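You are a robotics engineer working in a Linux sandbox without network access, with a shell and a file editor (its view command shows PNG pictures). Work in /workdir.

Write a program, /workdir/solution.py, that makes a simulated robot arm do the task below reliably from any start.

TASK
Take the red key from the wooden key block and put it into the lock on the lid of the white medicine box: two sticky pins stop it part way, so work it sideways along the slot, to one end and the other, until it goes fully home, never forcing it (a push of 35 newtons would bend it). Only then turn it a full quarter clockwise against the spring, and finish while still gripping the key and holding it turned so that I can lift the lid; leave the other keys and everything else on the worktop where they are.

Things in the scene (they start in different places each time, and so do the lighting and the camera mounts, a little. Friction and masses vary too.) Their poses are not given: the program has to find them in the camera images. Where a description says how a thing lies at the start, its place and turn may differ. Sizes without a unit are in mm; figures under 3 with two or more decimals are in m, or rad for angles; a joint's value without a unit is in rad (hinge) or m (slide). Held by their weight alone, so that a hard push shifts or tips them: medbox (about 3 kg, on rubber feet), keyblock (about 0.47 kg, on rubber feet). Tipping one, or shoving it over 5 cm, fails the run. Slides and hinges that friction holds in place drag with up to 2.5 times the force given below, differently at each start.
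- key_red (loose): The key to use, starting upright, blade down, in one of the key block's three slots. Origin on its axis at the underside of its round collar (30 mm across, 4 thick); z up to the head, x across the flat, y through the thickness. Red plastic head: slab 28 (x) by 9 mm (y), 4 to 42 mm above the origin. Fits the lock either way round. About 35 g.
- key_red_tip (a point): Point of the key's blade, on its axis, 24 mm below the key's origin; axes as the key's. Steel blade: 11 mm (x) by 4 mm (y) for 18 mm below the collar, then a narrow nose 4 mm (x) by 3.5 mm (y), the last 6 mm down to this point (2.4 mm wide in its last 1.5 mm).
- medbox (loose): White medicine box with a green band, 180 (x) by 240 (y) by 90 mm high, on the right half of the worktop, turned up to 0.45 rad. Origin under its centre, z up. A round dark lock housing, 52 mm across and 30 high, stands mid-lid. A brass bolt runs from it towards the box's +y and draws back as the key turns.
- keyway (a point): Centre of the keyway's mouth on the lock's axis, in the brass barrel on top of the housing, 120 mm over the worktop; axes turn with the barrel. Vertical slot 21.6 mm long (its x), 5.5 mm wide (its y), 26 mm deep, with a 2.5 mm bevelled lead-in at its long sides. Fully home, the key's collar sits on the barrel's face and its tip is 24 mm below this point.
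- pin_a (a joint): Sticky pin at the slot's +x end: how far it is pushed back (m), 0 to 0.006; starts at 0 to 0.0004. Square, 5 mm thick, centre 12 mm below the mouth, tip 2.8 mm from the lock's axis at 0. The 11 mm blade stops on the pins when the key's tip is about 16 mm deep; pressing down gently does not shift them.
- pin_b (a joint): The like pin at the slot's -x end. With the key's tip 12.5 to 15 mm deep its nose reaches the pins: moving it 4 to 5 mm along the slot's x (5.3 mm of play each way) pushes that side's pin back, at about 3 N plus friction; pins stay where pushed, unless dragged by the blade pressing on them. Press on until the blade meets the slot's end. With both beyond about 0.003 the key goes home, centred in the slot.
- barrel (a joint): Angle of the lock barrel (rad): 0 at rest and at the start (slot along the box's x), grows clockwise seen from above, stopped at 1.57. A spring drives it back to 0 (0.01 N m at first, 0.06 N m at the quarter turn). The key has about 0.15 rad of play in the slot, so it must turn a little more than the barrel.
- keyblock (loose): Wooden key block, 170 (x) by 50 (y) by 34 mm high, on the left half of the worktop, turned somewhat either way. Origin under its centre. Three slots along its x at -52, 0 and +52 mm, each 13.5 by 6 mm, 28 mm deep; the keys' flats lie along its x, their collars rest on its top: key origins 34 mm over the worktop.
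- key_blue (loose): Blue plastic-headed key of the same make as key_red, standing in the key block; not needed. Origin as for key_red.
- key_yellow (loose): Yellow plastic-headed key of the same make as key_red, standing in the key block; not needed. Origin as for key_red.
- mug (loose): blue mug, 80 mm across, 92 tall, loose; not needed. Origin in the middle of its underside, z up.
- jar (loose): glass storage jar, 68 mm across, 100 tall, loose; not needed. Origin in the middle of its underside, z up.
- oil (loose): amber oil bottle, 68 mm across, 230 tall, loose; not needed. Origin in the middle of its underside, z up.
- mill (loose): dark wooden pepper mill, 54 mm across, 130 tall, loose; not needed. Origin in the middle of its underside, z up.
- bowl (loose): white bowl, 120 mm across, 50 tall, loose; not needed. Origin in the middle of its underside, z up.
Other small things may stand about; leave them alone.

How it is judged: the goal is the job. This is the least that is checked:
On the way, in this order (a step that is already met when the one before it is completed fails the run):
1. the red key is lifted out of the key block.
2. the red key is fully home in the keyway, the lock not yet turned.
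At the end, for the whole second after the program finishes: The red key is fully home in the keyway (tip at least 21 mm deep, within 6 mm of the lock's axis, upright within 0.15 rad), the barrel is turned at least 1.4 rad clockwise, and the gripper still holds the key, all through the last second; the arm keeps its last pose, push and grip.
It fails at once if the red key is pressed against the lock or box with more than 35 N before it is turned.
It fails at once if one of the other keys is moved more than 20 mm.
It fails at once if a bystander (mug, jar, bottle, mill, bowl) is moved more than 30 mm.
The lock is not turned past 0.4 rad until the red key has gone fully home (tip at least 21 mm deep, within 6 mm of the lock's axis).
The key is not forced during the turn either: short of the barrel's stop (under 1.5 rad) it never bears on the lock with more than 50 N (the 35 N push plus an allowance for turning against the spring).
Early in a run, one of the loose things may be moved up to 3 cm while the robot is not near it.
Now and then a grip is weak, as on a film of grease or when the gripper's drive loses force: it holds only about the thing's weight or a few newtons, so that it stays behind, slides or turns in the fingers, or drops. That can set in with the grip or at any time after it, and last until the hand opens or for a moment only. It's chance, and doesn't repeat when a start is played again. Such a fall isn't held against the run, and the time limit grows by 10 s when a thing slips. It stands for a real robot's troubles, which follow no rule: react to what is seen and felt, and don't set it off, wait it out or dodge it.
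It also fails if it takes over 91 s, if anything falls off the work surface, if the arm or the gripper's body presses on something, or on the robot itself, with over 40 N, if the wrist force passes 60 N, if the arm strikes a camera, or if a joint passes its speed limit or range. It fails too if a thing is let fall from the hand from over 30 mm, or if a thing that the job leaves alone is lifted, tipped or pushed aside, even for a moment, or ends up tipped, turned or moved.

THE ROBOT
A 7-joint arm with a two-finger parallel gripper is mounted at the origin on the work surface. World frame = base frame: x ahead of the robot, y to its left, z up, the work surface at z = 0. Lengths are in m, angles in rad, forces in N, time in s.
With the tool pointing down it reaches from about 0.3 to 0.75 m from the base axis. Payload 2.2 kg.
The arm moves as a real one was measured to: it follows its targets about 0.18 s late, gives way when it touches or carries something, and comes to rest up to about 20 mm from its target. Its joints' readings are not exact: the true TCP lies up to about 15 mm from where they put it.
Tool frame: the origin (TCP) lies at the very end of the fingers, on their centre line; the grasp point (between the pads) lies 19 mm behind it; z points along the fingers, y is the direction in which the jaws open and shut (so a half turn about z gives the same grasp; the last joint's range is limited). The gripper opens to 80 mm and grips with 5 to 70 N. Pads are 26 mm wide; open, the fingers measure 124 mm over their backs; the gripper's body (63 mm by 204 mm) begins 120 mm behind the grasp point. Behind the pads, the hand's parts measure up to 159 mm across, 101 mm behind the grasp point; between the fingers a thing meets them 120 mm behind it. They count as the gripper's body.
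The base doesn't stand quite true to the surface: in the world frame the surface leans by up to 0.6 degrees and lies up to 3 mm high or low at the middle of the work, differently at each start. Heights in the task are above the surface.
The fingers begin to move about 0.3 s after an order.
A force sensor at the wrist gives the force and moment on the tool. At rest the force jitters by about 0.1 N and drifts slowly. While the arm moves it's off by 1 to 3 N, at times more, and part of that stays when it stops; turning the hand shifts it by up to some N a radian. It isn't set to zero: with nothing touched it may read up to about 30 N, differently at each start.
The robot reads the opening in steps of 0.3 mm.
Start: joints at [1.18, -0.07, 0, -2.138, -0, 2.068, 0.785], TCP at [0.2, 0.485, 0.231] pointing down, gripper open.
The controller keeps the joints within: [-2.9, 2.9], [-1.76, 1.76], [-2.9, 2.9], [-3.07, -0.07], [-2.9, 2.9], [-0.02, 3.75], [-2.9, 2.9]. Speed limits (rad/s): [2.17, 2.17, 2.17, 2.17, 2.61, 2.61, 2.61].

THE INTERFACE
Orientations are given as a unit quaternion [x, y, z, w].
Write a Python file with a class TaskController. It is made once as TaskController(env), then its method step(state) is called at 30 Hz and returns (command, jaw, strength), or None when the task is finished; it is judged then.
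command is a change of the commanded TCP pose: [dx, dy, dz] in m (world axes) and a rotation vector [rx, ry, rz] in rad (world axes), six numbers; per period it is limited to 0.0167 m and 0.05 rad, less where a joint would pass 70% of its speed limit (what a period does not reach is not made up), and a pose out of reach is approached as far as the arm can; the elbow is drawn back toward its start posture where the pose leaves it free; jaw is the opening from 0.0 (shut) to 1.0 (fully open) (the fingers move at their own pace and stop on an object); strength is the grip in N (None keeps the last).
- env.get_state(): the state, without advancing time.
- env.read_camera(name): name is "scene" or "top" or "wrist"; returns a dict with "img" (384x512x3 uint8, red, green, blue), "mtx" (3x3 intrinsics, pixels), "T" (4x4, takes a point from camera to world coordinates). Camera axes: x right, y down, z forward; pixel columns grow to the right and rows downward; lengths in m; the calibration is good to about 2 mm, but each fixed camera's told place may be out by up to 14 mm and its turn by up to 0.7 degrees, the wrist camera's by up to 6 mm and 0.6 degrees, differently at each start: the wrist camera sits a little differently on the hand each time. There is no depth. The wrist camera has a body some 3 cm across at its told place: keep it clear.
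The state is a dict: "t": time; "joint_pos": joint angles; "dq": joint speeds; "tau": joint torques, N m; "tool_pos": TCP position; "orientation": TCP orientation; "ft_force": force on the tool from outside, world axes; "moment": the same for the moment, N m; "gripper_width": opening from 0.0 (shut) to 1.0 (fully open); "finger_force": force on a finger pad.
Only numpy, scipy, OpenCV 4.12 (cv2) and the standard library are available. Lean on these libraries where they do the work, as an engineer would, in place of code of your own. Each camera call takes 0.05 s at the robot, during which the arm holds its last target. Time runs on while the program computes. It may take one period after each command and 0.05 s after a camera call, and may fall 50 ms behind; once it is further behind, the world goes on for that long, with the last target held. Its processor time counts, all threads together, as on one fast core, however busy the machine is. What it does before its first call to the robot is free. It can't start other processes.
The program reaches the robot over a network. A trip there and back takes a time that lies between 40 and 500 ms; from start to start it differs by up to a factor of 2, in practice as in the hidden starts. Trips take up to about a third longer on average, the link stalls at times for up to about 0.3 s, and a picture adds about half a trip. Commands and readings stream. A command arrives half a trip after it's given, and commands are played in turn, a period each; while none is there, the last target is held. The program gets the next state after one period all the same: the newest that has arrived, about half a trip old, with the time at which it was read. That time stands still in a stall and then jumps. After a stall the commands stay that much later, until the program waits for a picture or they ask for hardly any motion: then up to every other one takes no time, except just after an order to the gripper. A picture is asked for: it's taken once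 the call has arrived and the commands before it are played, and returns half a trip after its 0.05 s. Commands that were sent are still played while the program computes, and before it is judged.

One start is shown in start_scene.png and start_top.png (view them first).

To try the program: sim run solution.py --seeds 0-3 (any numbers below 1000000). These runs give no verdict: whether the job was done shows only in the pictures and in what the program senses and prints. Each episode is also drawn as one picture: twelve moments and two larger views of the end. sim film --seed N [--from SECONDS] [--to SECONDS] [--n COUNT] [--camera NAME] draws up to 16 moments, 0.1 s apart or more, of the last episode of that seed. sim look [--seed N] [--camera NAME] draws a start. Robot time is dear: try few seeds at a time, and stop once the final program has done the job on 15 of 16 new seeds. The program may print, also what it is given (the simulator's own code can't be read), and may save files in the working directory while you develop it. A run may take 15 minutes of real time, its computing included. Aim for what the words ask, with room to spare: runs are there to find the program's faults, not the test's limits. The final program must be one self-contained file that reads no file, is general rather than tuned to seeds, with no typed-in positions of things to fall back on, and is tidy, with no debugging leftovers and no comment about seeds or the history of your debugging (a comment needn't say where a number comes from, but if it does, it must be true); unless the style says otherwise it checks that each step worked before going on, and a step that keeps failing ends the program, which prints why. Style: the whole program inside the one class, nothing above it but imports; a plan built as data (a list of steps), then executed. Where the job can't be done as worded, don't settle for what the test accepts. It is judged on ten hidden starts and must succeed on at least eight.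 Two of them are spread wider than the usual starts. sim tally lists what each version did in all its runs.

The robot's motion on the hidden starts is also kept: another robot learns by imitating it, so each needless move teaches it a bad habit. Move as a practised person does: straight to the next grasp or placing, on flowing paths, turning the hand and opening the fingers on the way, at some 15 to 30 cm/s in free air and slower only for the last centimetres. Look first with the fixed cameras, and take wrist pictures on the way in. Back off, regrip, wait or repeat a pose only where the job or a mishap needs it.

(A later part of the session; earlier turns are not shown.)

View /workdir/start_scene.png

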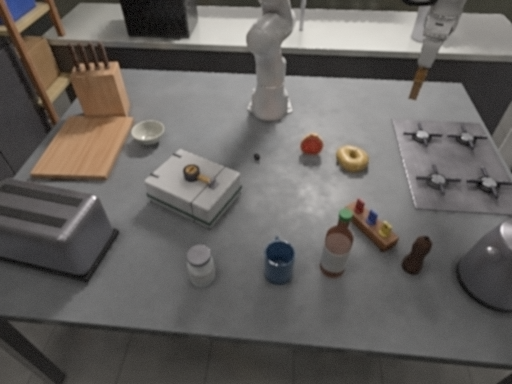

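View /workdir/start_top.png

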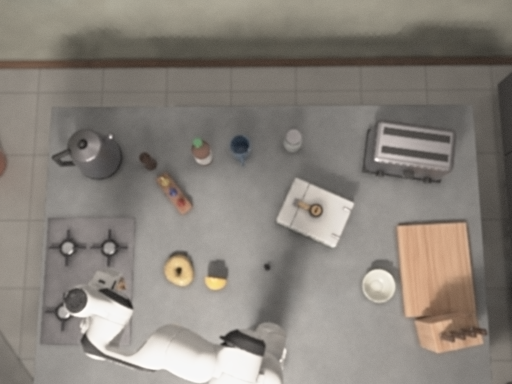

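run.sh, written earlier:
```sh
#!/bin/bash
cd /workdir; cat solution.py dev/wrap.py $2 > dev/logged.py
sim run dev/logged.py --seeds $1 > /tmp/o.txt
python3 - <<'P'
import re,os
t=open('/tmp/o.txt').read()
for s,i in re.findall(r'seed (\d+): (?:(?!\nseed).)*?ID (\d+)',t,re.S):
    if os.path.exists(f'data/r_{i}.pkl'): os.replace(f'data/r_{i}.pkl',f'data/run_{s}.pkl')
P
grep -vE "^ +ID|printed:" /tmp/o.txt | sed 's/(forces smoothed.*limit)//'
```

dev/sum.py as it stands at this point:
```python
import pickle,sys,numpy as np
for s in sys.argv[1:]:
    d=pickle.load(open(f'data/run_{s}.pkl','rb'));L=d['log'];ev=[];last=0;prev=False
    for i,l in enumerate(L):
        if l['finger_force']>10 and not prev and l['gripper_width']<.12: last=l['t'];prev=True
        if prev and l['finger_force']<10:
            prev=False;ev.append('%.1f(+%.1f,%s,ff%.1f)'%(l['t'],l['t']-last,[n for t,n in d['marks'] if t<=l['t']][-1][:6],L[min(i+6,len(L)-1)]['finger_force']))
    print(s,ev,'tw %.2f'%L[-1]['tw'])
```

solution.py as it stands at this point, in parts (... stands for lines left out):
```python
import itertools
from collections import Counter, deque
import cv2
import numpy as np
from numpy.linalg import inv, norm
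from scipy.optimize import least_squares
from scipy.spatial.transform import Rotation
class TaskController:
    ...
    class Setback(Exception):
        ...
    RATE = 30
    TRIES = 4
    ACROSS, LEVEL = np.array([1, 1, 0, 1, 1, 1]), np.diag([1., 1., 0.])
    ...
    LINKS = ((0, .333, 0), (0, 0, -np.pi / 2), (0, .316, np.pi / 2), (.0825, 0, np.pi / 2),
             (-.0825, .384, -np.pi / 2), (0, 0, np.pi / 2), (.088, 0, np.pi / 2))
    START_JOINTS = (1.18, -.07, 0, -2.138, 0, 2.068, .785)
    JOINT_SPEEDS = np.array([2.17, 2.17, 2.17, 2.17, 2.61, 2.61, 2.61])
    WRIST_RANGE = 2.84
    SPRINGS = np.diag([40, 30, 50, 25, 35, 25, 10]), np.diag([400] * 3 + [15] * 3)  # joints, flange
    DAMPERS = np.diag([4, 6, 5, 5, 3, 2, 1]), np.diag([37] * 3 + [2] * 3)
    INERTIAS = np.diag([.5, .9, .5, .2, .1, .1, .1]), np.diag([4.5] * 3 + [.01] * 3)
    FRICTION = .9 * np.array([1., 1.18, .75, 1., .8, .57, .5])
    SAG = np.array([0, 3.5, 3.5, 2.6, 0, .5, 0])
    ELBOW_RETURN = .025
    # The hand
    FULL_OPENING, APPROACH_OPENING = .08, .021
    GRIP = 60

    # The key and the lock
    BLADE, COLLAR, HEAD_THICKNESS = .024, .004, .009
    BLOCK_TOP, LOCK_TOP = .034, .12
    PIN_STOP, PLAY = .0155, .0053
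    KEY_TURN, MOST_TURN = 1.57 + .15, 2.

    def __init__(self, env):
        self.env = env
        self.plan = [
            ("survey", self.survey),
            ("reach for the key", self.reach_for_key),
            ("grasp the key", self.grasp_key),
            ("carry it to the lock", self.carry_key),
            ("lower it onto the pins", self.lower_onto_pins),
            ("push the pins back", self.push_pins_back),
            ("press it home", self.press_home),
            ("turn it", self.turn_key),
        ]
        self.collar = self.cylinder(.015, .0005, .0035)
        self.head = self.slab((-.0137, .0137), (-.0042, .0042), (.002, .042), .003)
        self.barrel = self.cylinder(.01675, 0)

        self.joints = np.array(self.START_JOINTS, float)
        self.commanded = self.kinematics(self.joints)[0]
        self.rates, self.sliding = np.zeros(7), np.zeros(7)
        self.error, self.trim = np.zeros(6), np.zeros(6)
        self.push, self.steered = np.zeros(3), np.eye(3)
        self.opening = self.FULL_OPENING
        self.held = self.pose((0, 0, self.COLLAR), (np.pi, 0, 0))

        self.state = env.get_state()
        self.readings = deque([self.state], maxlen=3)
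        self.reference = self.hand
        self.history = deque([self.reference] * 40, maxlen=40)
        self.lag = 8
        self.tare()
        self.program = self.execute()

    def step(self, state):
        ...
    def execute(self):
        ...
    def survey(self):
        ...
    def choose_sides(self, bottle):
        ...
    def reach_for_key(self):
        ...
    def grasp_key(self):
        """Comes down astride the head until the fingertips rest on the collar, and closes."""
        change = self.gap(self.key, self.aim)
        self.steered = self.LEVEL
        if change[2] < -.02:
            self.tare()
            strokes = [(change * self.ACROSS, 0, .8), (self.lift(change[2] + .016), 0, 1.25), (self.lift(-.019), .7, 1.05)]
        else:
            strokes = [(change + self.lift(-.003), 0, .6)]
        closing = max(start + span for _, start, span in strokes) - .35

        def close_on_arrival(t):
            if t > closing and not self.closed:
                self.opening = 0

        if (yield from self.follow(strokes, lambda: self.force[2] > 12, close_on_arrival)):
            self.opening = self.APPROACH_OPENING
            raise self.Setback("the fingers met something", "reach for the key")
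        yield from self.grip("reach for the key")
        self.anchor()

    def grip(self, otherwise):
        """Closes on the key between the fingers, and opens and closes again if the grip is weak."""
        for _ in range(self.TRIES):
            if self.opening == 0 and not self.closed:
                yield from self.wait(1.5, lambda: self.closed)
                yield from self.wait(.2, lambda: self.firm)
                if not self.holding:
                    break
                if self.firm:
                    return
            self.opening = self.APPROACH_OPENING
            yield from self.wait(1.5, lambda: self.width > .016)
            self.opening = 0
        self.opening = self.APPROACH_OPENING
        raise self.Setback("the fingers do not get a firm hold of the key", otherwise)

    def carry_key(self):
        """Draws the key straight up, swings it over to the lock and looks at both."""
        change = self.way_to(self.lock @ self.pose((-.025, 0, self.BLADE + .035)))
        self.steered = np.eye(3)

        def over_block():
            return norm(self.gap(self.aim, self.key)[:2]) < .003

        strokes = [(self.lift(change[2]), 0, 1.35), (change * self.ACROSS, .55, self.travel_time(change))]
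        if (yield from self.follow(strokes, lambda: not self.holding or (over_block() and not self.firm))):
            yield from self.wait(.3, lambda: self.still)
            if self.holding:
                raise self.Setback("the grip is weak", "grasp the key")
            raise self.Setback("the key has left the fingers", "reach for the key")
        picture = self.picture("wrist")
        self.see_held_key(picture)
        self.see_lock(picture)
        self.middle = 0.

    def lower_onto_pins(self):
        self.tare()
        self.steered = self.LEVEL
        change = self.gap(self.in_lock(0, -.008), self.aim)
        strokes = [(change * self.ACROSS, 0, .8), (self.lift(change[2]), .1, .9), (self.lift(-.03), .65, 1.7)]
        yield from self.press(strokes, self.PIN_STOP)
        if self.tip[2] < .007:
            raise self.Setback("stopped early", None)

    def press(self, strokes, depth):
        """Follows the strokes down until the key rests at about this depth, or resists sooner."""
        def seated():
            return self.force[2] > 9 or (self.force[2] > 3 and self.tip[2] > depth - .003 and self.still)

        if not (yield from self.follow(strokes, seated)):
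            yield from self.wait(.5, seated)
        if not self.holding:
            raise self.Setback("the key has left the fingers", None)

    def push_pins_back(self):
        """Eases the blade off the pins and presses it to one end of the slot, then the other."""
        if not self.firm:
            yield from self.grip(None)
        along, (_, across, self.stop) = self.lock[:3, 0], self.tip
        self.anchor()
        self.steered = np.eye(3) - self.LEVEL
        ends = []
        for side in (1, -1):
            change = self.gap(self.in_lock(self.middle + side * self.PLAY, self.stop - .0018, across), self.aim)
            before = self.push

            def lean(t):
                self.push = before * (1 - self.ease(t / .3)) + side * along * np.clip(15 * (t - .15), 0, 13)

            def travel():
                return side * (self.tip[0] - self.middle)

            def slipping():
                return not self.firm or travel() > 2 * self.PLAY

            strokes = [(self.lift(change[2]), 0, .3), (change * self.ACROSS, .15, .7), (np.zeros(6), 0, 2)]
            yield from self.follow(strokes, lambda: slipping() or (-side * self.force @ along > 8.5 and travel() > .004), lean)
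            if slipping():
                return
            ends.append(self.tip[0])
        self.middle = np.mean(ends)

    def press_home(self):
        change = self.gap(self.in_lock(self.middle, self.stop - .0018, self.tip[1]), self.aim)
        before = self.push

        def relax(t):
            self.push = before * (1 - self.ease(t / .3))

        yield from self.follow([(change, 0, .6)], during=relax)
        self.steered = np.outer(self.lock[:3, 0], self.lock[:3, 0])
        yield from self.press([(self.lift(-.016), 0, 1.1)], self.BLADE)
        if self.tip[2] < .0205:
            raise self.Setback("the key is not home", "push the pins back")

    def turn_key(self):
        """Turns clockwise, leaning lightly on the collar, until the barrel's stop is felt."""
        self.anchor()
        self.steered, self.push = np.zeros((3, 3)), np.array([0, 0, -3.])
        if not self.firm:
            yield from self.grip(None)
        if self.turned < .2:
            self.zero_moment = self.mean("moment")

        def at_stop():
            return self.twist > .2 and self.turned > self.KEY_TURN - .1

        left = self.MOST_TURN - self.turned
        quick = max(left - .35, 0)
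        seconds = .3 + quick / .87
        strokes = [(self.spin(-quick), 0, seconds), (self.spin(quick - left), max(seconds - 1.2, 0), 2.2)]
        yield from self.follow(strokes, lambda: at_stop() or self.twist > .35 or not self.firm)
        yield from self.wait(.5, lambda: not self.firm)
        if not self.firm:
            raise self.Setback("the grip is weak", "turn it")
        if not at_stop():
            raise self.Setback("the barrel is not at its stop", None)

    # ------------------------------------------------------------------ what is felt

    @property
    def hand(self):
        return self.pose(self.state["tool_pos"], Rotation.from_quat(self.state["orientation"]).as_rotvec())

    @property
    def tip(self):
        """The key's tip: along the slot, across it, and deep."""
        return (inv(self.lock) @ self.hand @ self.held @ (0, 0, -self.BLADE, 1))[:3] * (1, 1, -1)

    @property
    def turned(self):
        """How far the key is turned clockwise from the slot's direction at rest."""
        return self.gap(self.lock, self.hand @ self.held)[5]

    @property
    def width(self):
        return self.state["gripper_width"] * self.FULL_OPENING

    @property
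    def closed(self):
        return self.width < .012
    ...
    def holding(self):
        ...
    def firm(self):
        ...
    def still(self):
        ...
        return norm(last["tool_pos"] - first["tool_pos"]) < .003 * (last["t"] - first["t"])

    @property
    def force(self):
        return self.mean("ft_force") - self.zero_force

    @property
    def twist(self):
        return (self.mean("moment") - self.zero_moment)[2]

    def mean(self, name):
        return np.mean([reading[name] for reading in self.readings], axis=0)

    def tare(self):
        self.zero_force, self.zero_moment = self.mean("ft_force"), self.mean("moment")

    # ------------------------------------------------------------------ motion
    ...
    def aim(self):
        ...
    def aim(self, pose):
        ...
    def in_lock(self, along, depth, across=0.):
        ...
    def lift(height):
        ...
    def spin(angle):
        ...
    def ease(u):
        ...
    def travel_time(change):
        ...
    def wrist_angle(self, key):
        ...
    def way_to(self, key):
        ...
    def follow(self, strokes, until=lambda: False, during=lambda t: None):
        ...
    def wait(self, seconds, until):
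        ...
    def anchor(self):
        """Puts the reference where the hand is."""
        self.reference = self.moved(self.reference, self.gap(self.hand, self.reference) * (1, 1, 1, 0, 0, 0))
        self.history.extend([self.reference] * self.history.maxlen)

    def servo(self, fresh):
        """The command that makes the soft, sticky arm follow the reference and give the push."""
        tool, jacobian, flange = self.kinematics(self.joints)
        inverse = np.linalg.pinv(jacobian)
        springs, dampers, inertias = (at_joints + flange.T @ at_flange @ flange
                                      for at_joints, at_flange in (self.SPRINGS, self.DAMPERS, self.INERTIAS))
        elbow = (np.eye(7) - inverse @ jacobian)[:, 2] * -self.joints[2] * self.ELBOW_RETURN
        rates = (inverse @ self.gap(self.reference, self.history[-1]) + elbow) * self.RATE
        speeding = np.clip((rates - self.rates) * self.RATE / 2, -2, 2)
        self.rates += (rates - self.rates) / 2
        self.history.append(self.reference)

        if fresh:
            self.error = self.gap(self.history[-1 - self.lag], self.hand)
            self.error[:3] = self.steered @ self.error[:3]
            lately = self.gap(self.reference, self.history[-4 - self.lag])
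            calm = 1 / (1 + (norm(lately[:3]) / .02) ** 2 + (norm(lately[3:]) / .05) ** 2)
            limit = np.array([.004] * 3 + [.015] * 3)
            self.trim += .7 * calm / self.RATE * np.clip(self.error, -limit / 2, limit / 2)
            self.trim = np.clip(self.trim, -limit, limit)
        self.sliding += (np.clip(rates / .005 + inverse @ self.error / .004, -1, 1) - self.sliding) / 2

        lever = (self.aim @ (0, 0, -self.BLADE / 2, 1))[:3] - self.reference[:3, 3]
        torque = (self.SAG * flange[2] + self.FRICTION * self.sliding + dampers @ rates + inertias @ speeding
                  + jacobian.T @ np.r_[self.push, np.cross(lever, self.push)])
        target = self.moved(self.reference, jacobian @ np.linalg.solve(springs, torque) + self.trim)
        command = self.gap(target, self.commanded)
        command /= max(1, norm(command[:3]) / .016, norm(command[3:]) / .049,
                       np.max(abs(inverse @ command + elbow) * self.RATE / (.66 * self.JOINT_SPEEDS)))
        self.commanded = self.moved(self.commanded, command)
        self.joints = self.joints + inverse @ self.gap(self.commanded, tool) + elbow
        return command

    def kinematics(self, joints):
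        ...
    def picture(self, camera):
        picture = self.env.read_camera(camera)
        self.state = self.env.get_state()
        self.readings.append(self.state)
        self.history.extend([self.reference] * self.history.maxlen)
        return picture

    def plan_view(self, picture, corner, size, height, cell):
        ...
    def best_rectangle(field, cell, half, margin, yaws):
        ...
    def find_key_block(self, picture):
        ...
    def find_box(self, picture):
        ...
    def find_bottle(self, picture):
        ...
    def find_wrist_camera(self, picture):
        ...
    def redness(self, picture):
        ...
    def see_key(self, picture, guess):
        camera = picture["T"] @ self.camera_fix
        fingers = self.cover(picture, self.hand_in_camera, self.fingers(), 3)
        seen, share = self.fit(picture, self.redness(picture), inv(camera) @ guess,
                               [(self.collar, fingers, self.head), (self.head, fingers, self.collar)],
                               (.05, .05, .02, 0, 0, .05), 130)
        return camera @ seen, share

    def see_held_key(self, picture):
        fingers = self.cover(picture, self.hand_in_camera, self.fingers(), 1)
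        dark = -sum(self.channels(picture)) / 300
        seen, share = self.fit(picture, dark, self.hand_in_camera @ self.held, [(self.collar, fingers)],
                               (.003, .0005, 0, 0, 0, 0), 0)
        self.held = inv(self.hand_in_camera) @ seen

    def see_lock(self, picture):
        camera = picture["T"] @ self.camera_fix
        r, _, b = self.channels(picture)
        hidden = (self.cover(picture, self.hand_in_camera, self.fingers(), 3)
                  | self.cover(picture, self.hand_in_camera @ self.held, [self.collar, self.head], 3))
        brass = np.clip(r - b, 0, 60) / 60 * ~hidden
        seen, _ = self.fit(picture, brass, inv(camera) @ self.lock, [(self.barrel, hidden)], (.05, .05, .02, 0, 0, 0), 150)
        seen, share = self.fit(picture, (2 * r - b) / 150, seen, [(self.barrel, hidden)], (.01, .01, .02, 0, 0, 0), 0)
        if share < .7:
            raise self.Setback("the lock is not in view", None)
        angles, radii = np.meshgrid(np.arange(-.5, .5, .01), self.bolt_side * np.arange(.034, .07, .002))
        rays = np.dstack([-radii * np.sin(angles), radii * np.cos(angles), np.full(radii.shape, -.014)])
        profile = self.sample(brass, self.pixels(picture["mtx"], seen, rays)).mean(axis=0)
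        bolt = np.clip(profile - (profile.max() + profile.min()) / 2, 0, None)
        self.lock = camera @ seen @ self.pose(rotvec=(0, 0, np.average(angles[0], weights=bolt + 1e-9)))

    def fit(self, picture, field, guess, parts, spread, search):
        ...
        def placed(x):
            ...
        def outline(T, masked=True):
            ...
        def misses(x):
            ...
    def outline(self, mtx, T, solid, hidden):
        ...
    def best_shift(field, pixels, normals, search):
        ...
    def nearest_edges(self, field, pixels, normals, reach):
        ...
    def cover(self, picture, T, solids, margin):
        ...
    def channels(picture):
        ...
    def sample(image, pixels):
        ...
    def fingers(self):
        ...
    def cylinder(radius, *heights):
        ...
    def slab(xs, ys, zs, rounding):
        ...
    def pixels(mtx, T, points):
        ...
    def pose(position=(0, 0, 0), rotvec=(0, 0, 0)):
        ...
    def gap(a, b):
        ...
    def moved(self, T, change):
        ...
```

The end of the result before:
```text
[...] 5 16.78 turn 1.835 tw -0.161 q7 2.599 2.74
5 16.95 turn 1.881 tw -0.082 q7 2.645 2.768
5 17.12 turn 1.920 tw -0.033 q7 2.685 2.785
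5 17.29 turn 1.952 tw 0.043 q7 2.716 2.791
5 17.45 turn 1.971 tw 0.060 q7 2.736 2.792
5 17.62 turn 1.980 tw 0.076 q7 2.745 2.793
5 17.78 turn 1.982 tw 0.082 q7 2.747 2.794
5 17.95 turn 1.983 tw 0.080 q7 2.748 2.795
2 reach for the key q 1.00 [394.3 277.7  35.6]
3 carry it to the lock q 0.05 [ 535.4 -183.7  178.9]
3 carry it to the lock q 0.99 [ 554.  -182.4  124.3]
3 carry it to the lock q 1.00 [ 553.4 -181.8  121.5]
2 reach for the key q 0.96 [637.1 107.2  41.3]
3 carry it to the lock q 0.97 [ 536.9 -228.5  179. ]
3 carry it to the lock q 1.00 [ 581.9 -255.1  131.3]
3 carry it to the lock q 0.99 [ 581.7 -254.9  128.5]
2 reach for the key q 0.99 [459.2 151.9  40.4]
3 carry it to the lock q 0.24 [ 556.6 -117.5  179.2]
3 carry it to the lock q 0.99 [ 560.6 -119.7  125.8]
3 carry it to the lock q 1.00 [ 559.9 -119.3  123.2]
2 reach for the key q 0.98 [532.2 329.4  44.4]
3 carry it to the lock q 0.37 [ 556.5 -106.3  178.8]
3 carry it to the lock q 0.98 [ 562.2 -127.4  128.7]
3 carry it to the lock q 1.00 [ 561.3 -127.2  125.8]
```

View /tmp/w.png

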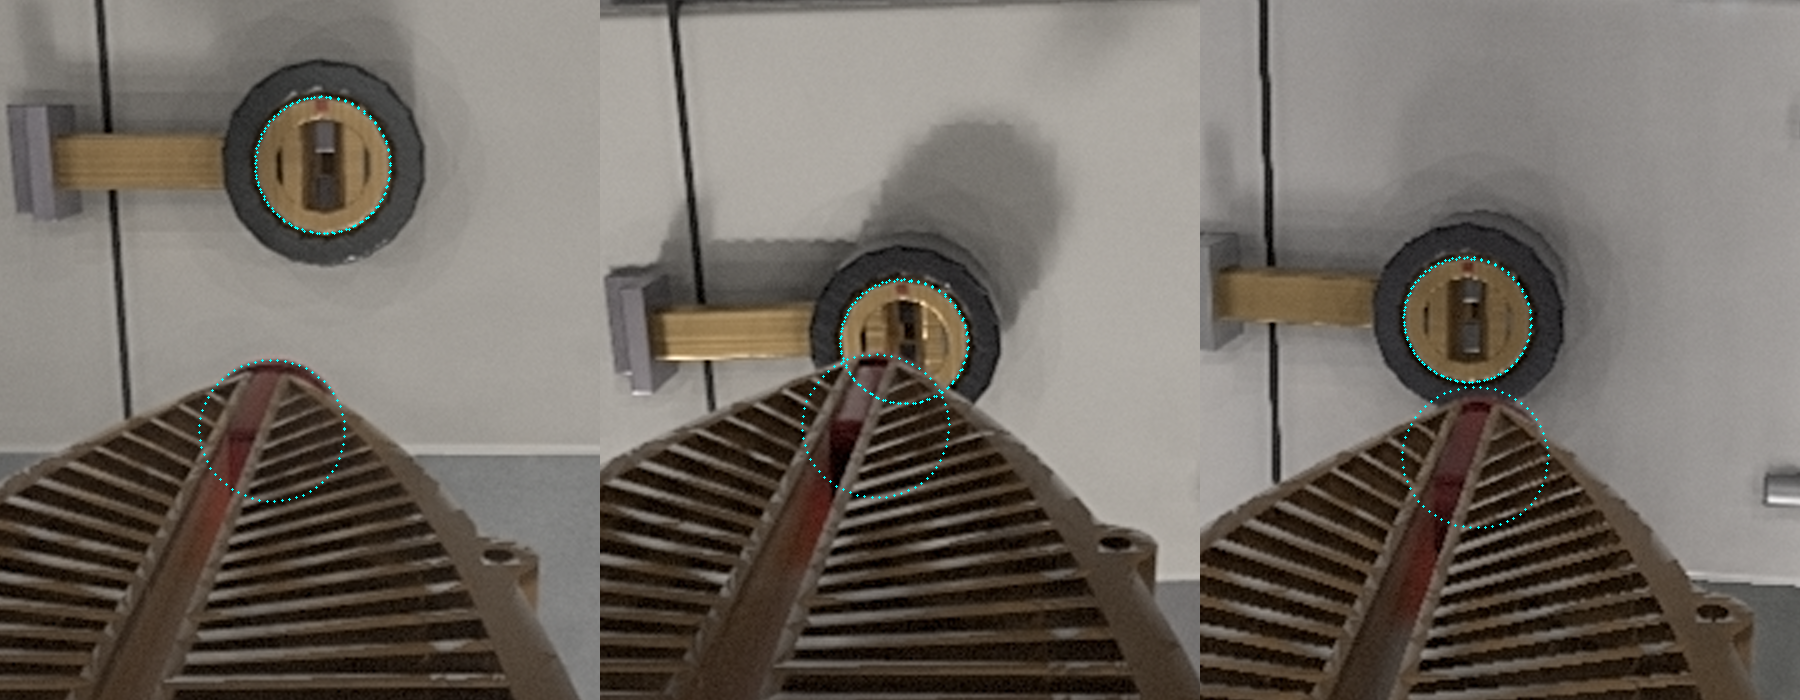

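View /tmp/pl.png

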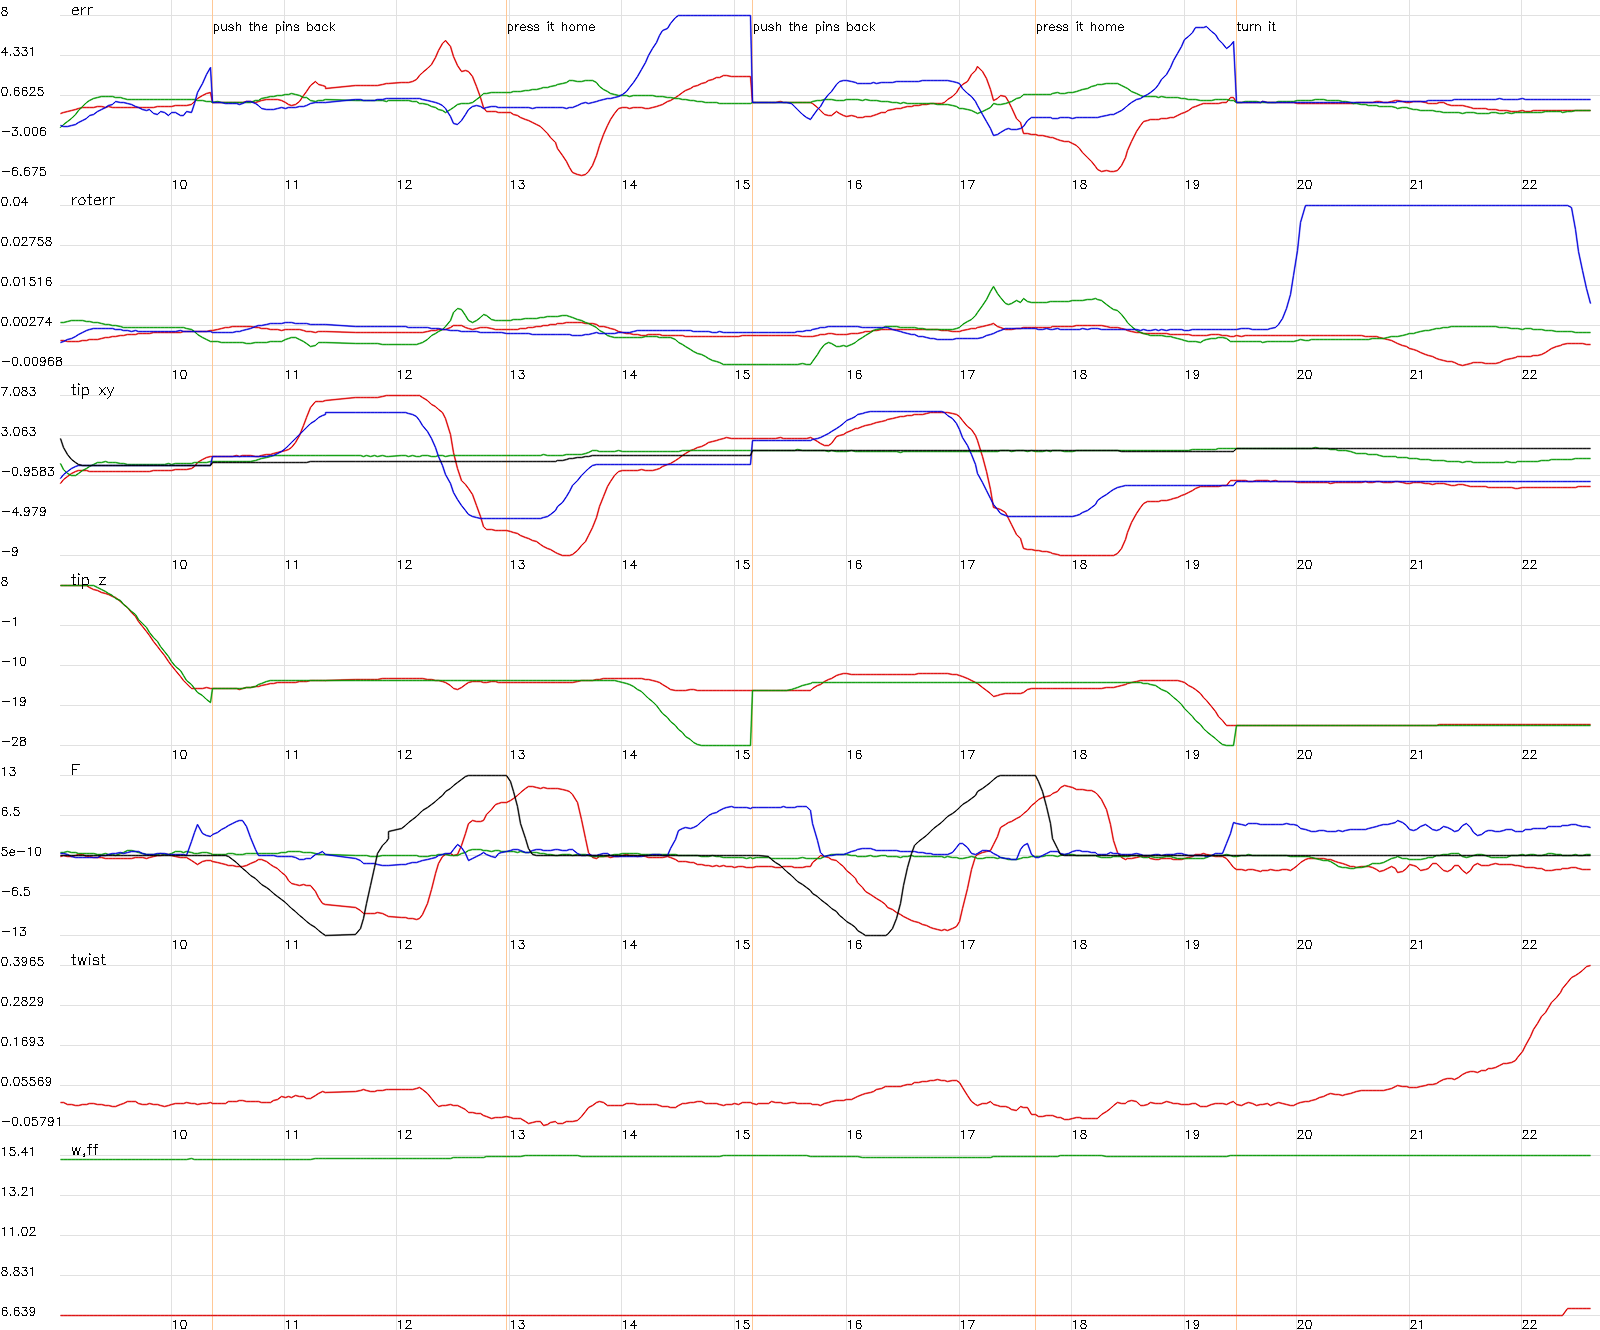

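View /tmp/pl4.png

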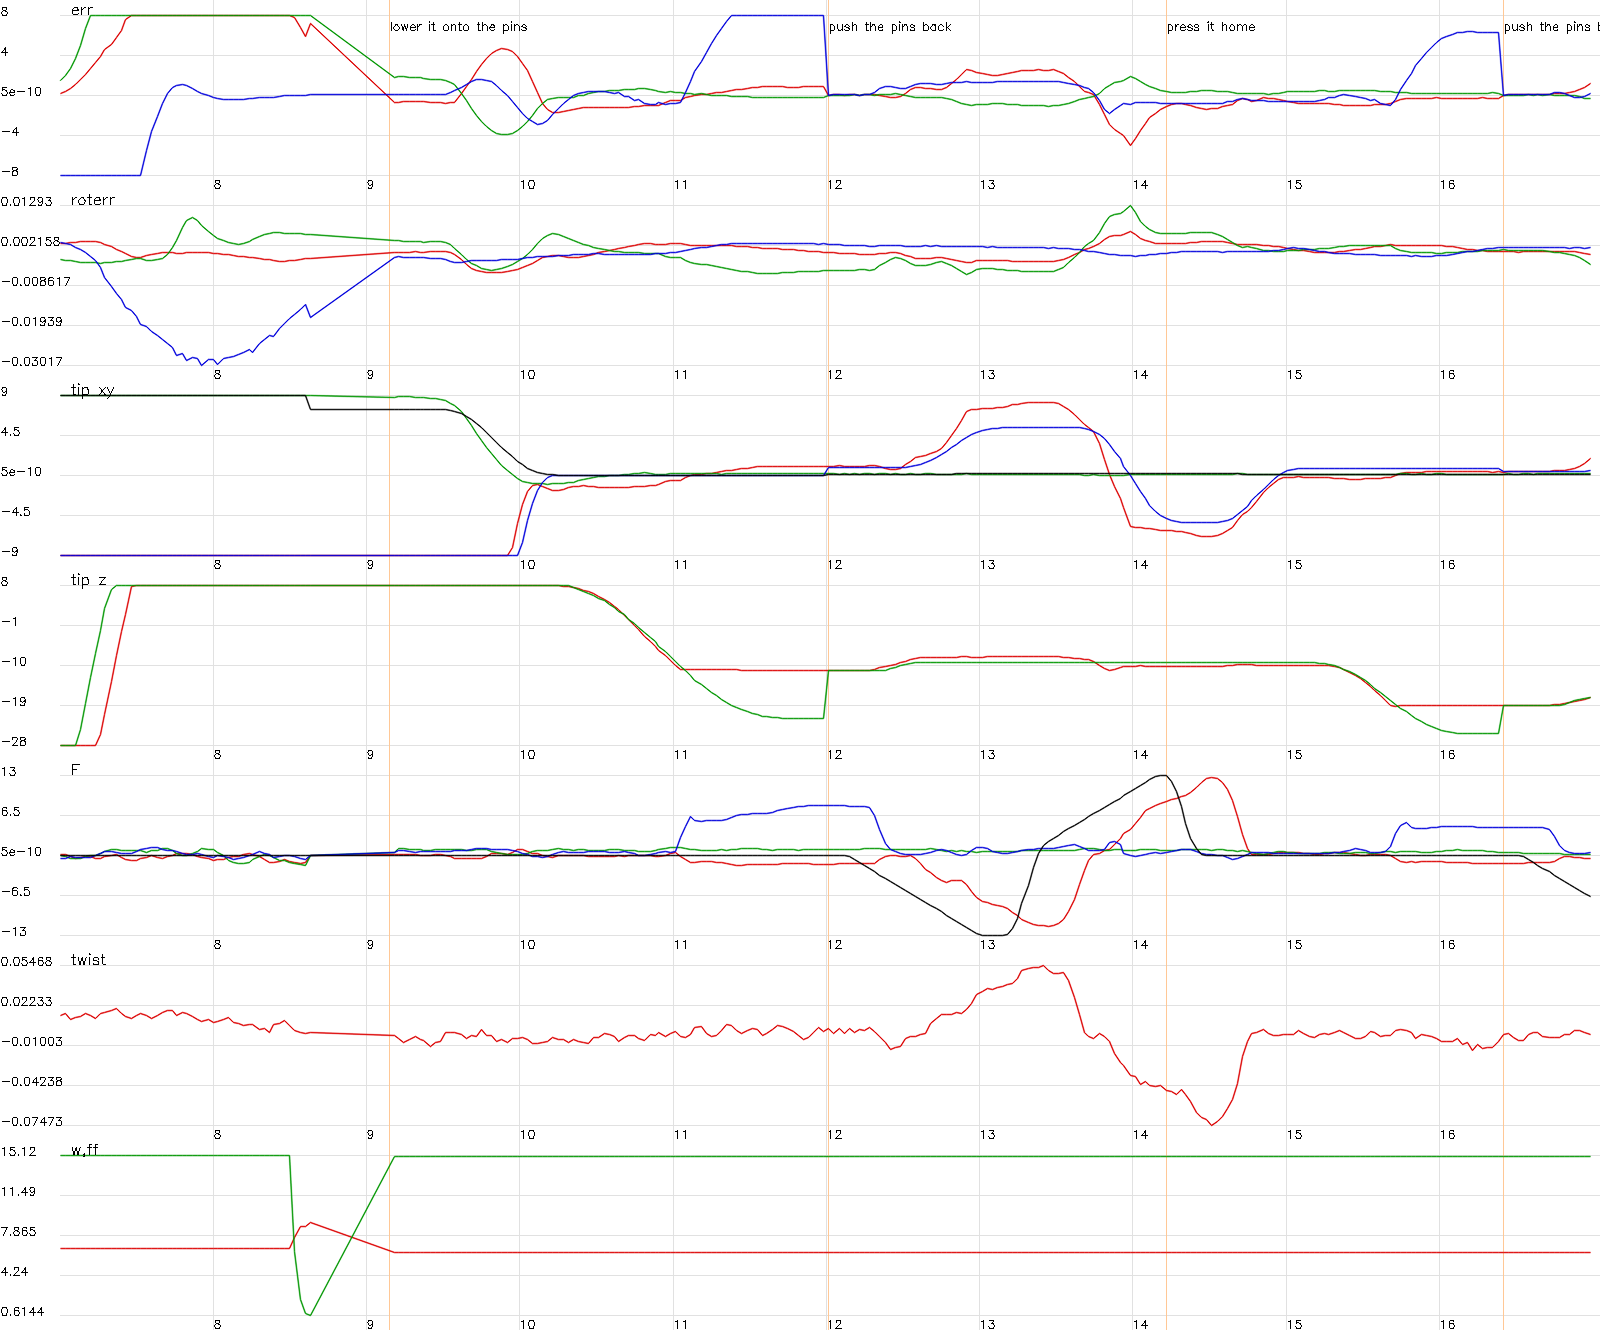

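```bash
cd /workdir; python3 - <<'E'
s=open('solution.py').read()
a=s.index("    def grip(self");b=s.index("    # ------------------------------------------------------------------ what is felt")
s=s[:a]+'''    def grip(self, otherwise):
        """Waits for the closing fingers, and takes a fresh hold for as long as the grip is weak."""
        for _ in range(self.TRIES):
            yield from self.wait(1.5, lambda: self.closed)
            yield from self.wait(.2, lambda: self.firm)
            if self.firm:
                return
            if not self.holding:
                break
            yield from self.reseat()
        self.opening = self.APPROACH_OPENING
        raise self.Setback("the fingers do not get a firm hold of the key", otherwise)

    def reseat(self):
        """Lets go of the key where it stands, sets the fingertips on its collar and orders them shut."""
        self.opening = self.APPROACH_OPENING
        yield from self.wait(1.5, lambda: self.width > .016)
        yield from self.follow([(self.lift(-.04), 0, 2.)], lambda: self.force[2] > 2)
        self.held[2, 3] = self.COLLAR
        self.opening = 0

    def carry_key(self):
        """Draws the key straight up, swings it over to the lock and looks at both."""
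        change = self.way_to(self.lock @ self.pose((-.042, 0, self.BLADE + .035)))
        self.steered = np.eye(3)

        def over_block():
            return norm(self.gap(self.aim, self.key)[:2]) < .003

        strokes = [(self.lift(change[2]), 0, 1.35), (change * self.ACROSS, .55, self.travel_time(change))]
        if (yield from self.follow(strokes, lambda: not self.holding or (over_block() and not self.firm))):
            yield from self.wait(.3, lambda: self.still)
            if self.holding:
                raise self.Setback("the grip is weak", "grasp the key")
            raise self.Setback("the key has left the fingers", "reach for the key")
        picture = self.picture("wrist")
        self.see_held_key(picture)
        self.see_lock(picture)
        self.middle = 0.

    def lower_onto_pins(self):
        self.tare()
        self.steered = self.LEVEL
        change = self.gap(self.in_lock(0, -.008), self.aim)
        seconds = .55 + norm(change[:2]) / .15
        yield from self.press([(change * self.ACROSS, 0, seconds), (self.lift(change[2]), seconds - .7, .9),
                               (self.lift(-.03), seconds - .15, 1.6)], self.PIN_STOP)
        if self.tip[2] < .007:
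            raise self.Setback("stopped early", None)
        self.doubtful = self.held[2, 3] > self.COLLAR or self.tip[2] < self.PIN_STOP - .003

    def press(self, strokes, depth):
        """Follows the strokes down until the key rests at about this depth, or resists sooner."""
        def seated():
            return self.force[2] > 8 or (self.force[2] > 2.5 and self.tip[2] > depth - .003 and self.still)

        if not (yield from self.follow(strokes, seated)):
            yield from self.wait(.4, seated)
        if not self.holding:
            raise self.Setback("the key has left the fingers", None)

    def push_pins_back(self):
        """Eases the blade off the pins and presses it to one end of the slot, then the other."""
        if self.doubtful or not self.firm:
            yield from self.reseat()
            yield from self.grip(None)
        along, (_, across, self.stop) = self.lock[:3, 0], self.tip
        if self.stop > self.HOME:
            return
        self.anchor()
        self.steered = np.eye(3) - self.LEVEL
        ends = []
        for side in (1, -1):
            change = self.gap(self.in_lock(self.middle + side * self.PLAY, self.stop - .002, across), self.aim)
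            before = self.push

            def lean(t):
                self.push = before * (1 - self.ease(t / .35)) + side * along * np.interp(t, (.2, .7, 1.2, 2.4), (0, 6, 8, 13))

            def travel():
                return side * (self.tip[0] - self.middle)

            def slipping():
                return not self.firm or travel() > 2 * self.PLAY

            def at_end():
                return travel() > .0042 and -side * self.force @ along > 5 and self.still

            strokes = [(self.lift(change[2]), 0, .3), (change * self.ACROSS, .15, .7), (np.zeros(6), 0, 2.8)]
            yield from self.follow(strokes, lambda: slipping() or at_end(), lean)
            if slipping():
                return
            ends.append(self.tip[0])
        self.middle = np.mean(ends)

    def press_home(self):
        if self.stop > self.HOME:
            return
        change = self.gap(self.in_lock(self.middle, self.stop - .002, self.tip[1]), self.aim)
        before = self.push

        def relax(t):
            self.push = before * (1 - self.ease(t / .3))

        yield from self.follow([(change, 0, .55)], during=relax)
        self.steered = np.outer(self.lock[:3, 0], self.lock[:3, 0])
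        yield from self.press([(self.lift(self.stop - self.BLADE - .008), 0, 1.1)], self.BLADE)
        self.doubtful = self.tip[2] < self.HOME
        if self.doubtful:
            raise self.Setback("the key is not home", "push the pins back")

    def turn_key(self):
        """Turns clockwise, leaning lightly on the collar, until the barrel's stop is felt."""
        self.anchor()
        self.steered, self.push = np.zeros((3, 3)), np.array([0, 0, -3.5])
        yield from self.grip(None)
        angles, moments = [], []

        def resisted():
            # The moment's zero drifts as the hand turns, so only a steep rise counts.
            angles.append(max([self.turned] + angles[-1:]))
            moments.append(self.mean("moment")[2])
            return moments[-1] - np.interp(angles[-1] - .15, angles, moments) > .12

        left = self.MOST_TURN - self.turned
        quick = max(left - .35, 0)
        seconds = .3 + quick / .87
        strokes = [(self.spin(-quick), 0, seconds), (self.spin(quick - left), max(seconds - 1.2, 0), 2.2)]
        stopped = yield from self.follow(strokes, lambda: resisted() or not self.firm)
        yield from self.wait(.5, lambda: not self.firm)
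        if not self.firm:
            raise self.Setback("the grip is weak", "turn it")
        if not (stopped or resisted()) or self.turned < self.KEY_TURN or self.tip[2] < self.HOME:
            raise self.Setback("the barrel is not at its stop", None)

'''+s[b:]
s=s.replace("PIN_STOP, PLAY = .0155, .0053","PIN_STOP, HOME, PLAY = .0155, .02, .0053")
s=s.replace('''            strokes = [(change + self.lift(-.003), 0, .6)]
''','''            strokes = [(change + self.lift(-.003), 0, .4 + abs(change[2]) / .05)]
''').replace("if change[2] < -.02:\n            self.tare()","if not self.closed:\n            self.tare()")
s=s.replace("            if t > closing and not self.closed:\n","            if t > closing:\n")
a=s.index("    def see_held_key");b=s.index("    def see_lock")
s=s[:a]+'''    def see_held_key(self, picture):
        """Refines the key's place in the hand by the rim of its collar, which shows past the fingertips."""
        parts = [(self.collar, self.cover(picture, self.hand_in_camera, self.fingers(), 1))]
        dark = -sum(self.channels(picture)) / 300
        seen, share = self.fit(picture, dark, self.hand_in_camera @ self.held, parts, (.003, .0005, 0, 0, 0, 0), 0)
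        if share < .6 or (inv(self.hand_in_camera) @ seen)[0, 3] > self.held[0, 3] + .001:
            guesses = [self.hand_in_camera @ self.held @ self.pose((-.001, 0, -slid)) for slid in (.006, .016, .028)]
            seen, share = max((self.fit(picture, dark, guess, parts, (.0002, .0002, .01, 0, 0, 0), 0) for guess in guesses),
                              key=lambda result: result[1])
        if share >= .6:
            self.held = inv(self.hand_in_camera) @ seen

'''+s[b:]
s=s.replace("self.held[2, 3] > self.COLLAR or","self.held[2, 3] > self.COLLAR + .003 or")
s=s.replace('''        if fresh:
            self.error = self.gap(self.history[-1 - self.lag], self.hand)
''','''        if fresh:
            self.error = self.gap(self.history[-1 - self.lag], self.hand)
            self.shortfall = min(self.error[2], 0) * (1 - self.steered[2, 2])
''').replace('''        target = self.moved(self.reference, jacobian''','''        # Held up from below, the arm's springs would also push sideways: keep their upright part only.
        compliance = jacobian @ np.linalg.solve(springs, jacobian.T)
        skew = (compliance[:, 2] / compliance[2, 2] - self.lift(1)) * self.shortfall
        target = self.moved(self.reference, skew + jacobian''').replace("self.error, self.trim = np.zeros(6), np.zeros(6)","self.error, self.trim, self.shortfall = np.zeros(6), np.zeros(6), 0.")
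s=s.replace('''    @property
    def twist(self):
        return (self.mean("moment") - self.zero_moment)[2]

''','').replace('self.zero_force, self.zero_moment = self.mean("ft_force"), self.mean("moment")','self.zero_force = self.mean("ft_force")')
s=s.replace('''        self.history.extend([self.reference] * self.history.maxlen)

    def servo''','''        self.history.extend([self.reference] * self.history.maxlen)
        self.shortfall = 0.

    def servo''')
open('solution.py','w').write(s)
E
sed -i "s/tw=s.twist/tw=s.mean('moment')[2]/" dev/wrap.py; sed -i "s/'tw %.2f'%L\[-1\]\['tw'\]/'tw %.2f'%(L[-1]['tw']-L[-45]['tw'])/" dev/sum.py
dev/run.sh 4-7 | cut -c1-130; python3 dev/sum.py $(seq 4 7); python3 dev/show.py 7 4
```

View /tmp/pl.png

```text
seed 4: ran (21.72 s, 0.21 s of it while the program computed)
  peaks : {'wrist_N': 6.73, 'joint_speed': 0.53}
        0.8 survey                   tip [-580.3  545.1  -80. ] F [ 0.1 -0.1  0. ] w 80.0 ff 0 held [0. 0. 4. 0.]
        3.8 reach for the key        tip [-105.8  349.5   -0.1] F [ 1.1  1.  -0.3] w 20.9 ff 0 held [0. 0. 4. 0.]
        6.1 grasp the key            tip [-58.9 349.  101.3] F [-0.6  0.1  1.5] w 6.6 ff 60 held [0. 0. 4. 0.]
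        9.2 carry it to the lock     tip [-66.    9.9 -19. ] F [-1.2 -0.8 -0.5] w 6.6 ff 60 held [-0.9 -0.2 11.2  0. ]
       11.5 lower it onto the pins   tip [-0.5  0.7 17.8] F [-0.4  1.3  3.2] w 6.6 ff 60 held [-0.9 -0.2 11.2  0. ]
       15.6 push the pins back       tip [-6.2 -0.6 14.2] F [ 5.7 -1.4 -0.3] w 7.0 ff 61 held [-0.9 -0.2  4.   0. ]
       17.2 press it home            tip [ 0.4  0.1 23.3] F [-0.5  1.3  3.6] w 7.0 ff 61 held [-0.9 -0.2  4.   0. ]
       20.2 turn it                  tip [ 0.8 -0.6 23.2] F [ 1.8 -0.1  2.9] w 7.0 ff 61 held [-0.9 -0.2  4.   0. ]
    The key is home, turned and held.
seed 5: ran (18.69 s, 0.22 s of it while the program computed)
  peaks : {'wrist_N': 6.56, 'joint_speed': 0.54}
        0.8 survey                   tip [-500.7  505.8  -80. ] F [-0.1 -0.  -0.1] w 80.0 ff 0 held [0. 0. 4. 0.]
        3.3 reach for the key        tip [-219.6  245.9   -0.6] F [ 1.4 -1.  -0.2] w 20.9 ff 0 held [0. 0. 4. 0.]
        5.5 grasp the key            tip [-183.9  242.7  104.7] F [-0.3  1.   1.6] w 7.3 ff 41 held [0. 0. 4. 0.]
        8.2 carry it to the lock     tip [-17.5   2.7 -31.5] F [-0.6  0.3 -0. ] w 7.0 ff 60 held [0. 0. 4. 0.]
       10.3 lower it onto the pins   tip [ 1.4  0.3 15.4] F [-0.5  0.3  3. ] w 7.0 ff 60 held [0. 0. 4. 0.]
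       12.4 push the pins back       tip [-5.1  0.9 13.8] F [ 6.1 -1.  -0.7] w 6.6 ff 61 held [0. 0. 4. 0.]
       14.1 press it home            tip [ 1.6  1.7 23.8] F [-0.8  0.2  3.2] w 6.6 ff 61 held [0. 0. 4. 0.]
       17.2 turn it                  tip [ 0.4  0.  23.8] F [-2.1 -0.7  6.2] w 7.0 ff 61 held [0. 0. 4. 0.]
    The key is home, turned and held.
seed 6: ran (18.95 s, 0.21 s of it while the program computed)
  peaks : {'wrist_N': 6.45, 'joint_speed': 0.53}
        0.7 survey                   tip [-393.9  767.4  -80. ] F [-0. -0.  0.] w 80.0 ff 0 held [0. 0. 4. 0.]
        3.1 reach for the key        tip [-110.   468.3   -0.8] F [ 0.5 -0.8 -0.2] w 20.9 ff 0 held [0. 0. 4. 0.]
        5.1 grasp the key            tip [-70.  478.6 102. ] F [-0.6  0.6  4.2] w 7.0 ff 61 held [0. 0. 4. 0.]
        8.5 carry it to the lock     tip [-60.2   5.5 -27.4] F [-0.3 -0.1 -0.1] w 7.0 ff 61 held [-1.3  0.   4.   0. ]
       10.8 lower it onto the pins   tip [ 1.1 -0.2 15.3] F [-1.1  0.7  4.9] w 7.0 ff 61 held [-1.3  0.   4.   0. ]
       12.8 push the pins back       tip [-5.5 -0.4 14. ] F [ 6.  -0.7 -1.2] w 7.0 ff 61 held [-1.3  0.   4.   0. ]
       14.4 press it home            tip [-0.1 -0.2 23.5] F [-0.5  0.9  2.9] w 7.0 ff 61 held [-1.3  0.   4.   0. ]
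       17.4 turn it                  tip [ 0.9  0.7 23.5] F [ 0.4 -0.5  2.6] w 7.0 ff 61 held [-1.3  0.   4.   0. ]
    The key is home, turned and held.
seed 7: ran (19.68 s, 0.21 s of it while the program computed)
  peaks : {'wrist_N': 6.98, 'joint_speed': 0.54}
        0.7 survey                   tip [-499.6  500.9  -80. ] F [-0.1  0.  -0. ] w 80.0 ff 0 held [0. 0. 4. 0.]
        2.9 reach for the key        tip [-181.7  408.9   -0.4] F [ 0.5 -0.6 -0.3] w 20.9 ff 0 held [0. 0. 4. 0.]
        5.0 grasp the key            tip [-147.9  421.5  100. ] F [-0.6  0.4  3.4] w 6.6 ff 61 held [0. 0. 4. 0.]
        8.2 carry it to the lock     tip [-27.   18.5 -28.4] F [-0.5 -0.2 -0.2] w 6.6 ff 61 held [-1.4  0.2  4.   0. ]
       10.3 lower it onto the pins   tip [ 0.7  0.4 15.8] F [-1.   0.6  3.3] w 6.6 ff 61 held [-1.4  0.2  4.   0. ]
       13.0 push the pins back       tip [-5.2  1.  13.9] F [ 5.1 -0.8  0.6] w 6.6 ff 61 held [-1.4  0.2  4.   0. ]
       14.8 press it home            tip [-0.1  1.2 24.2] F [-0.6  0.1  3.2] w 6.6 ff 61 held [-1.4  0.2  4.   0. ]
       18.0 turn it                  tip [ 0.6  0.9 23.9] F [-0.9  0.9  3.7] w 7.0 ff 61 held [-1.4  0.2  4.   0. ]
    The key is home, turned and held.
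seed 4 drawn, picture: /workdir/pics/film_49_4.png
seed 5 drawn, picture: /workdir/pics/film_49_5.png
seed 6 drawn, picture: /workdir/pics/film_49_6.png
seed 7 drawn, picture: /workdir/pics/film_49_7.png
4 run
4 ['12.1(+6.0,push t,ff0.0)'] tw 0.23
5 [] tw 0.17
6 [] tw 0.39
7 [] tw 0.34
2 reach for the key q 0.98 [532.2 329.4  44.4]
3 carry it to the lock q 1.00 [ 540.  -102.8  178.8]
3 carry it to the lock q 1.00 [ 562.1 -127.2  129. ]
3 carry it to the lock q 1.00 [ 561.6 -127.   126.3]
```

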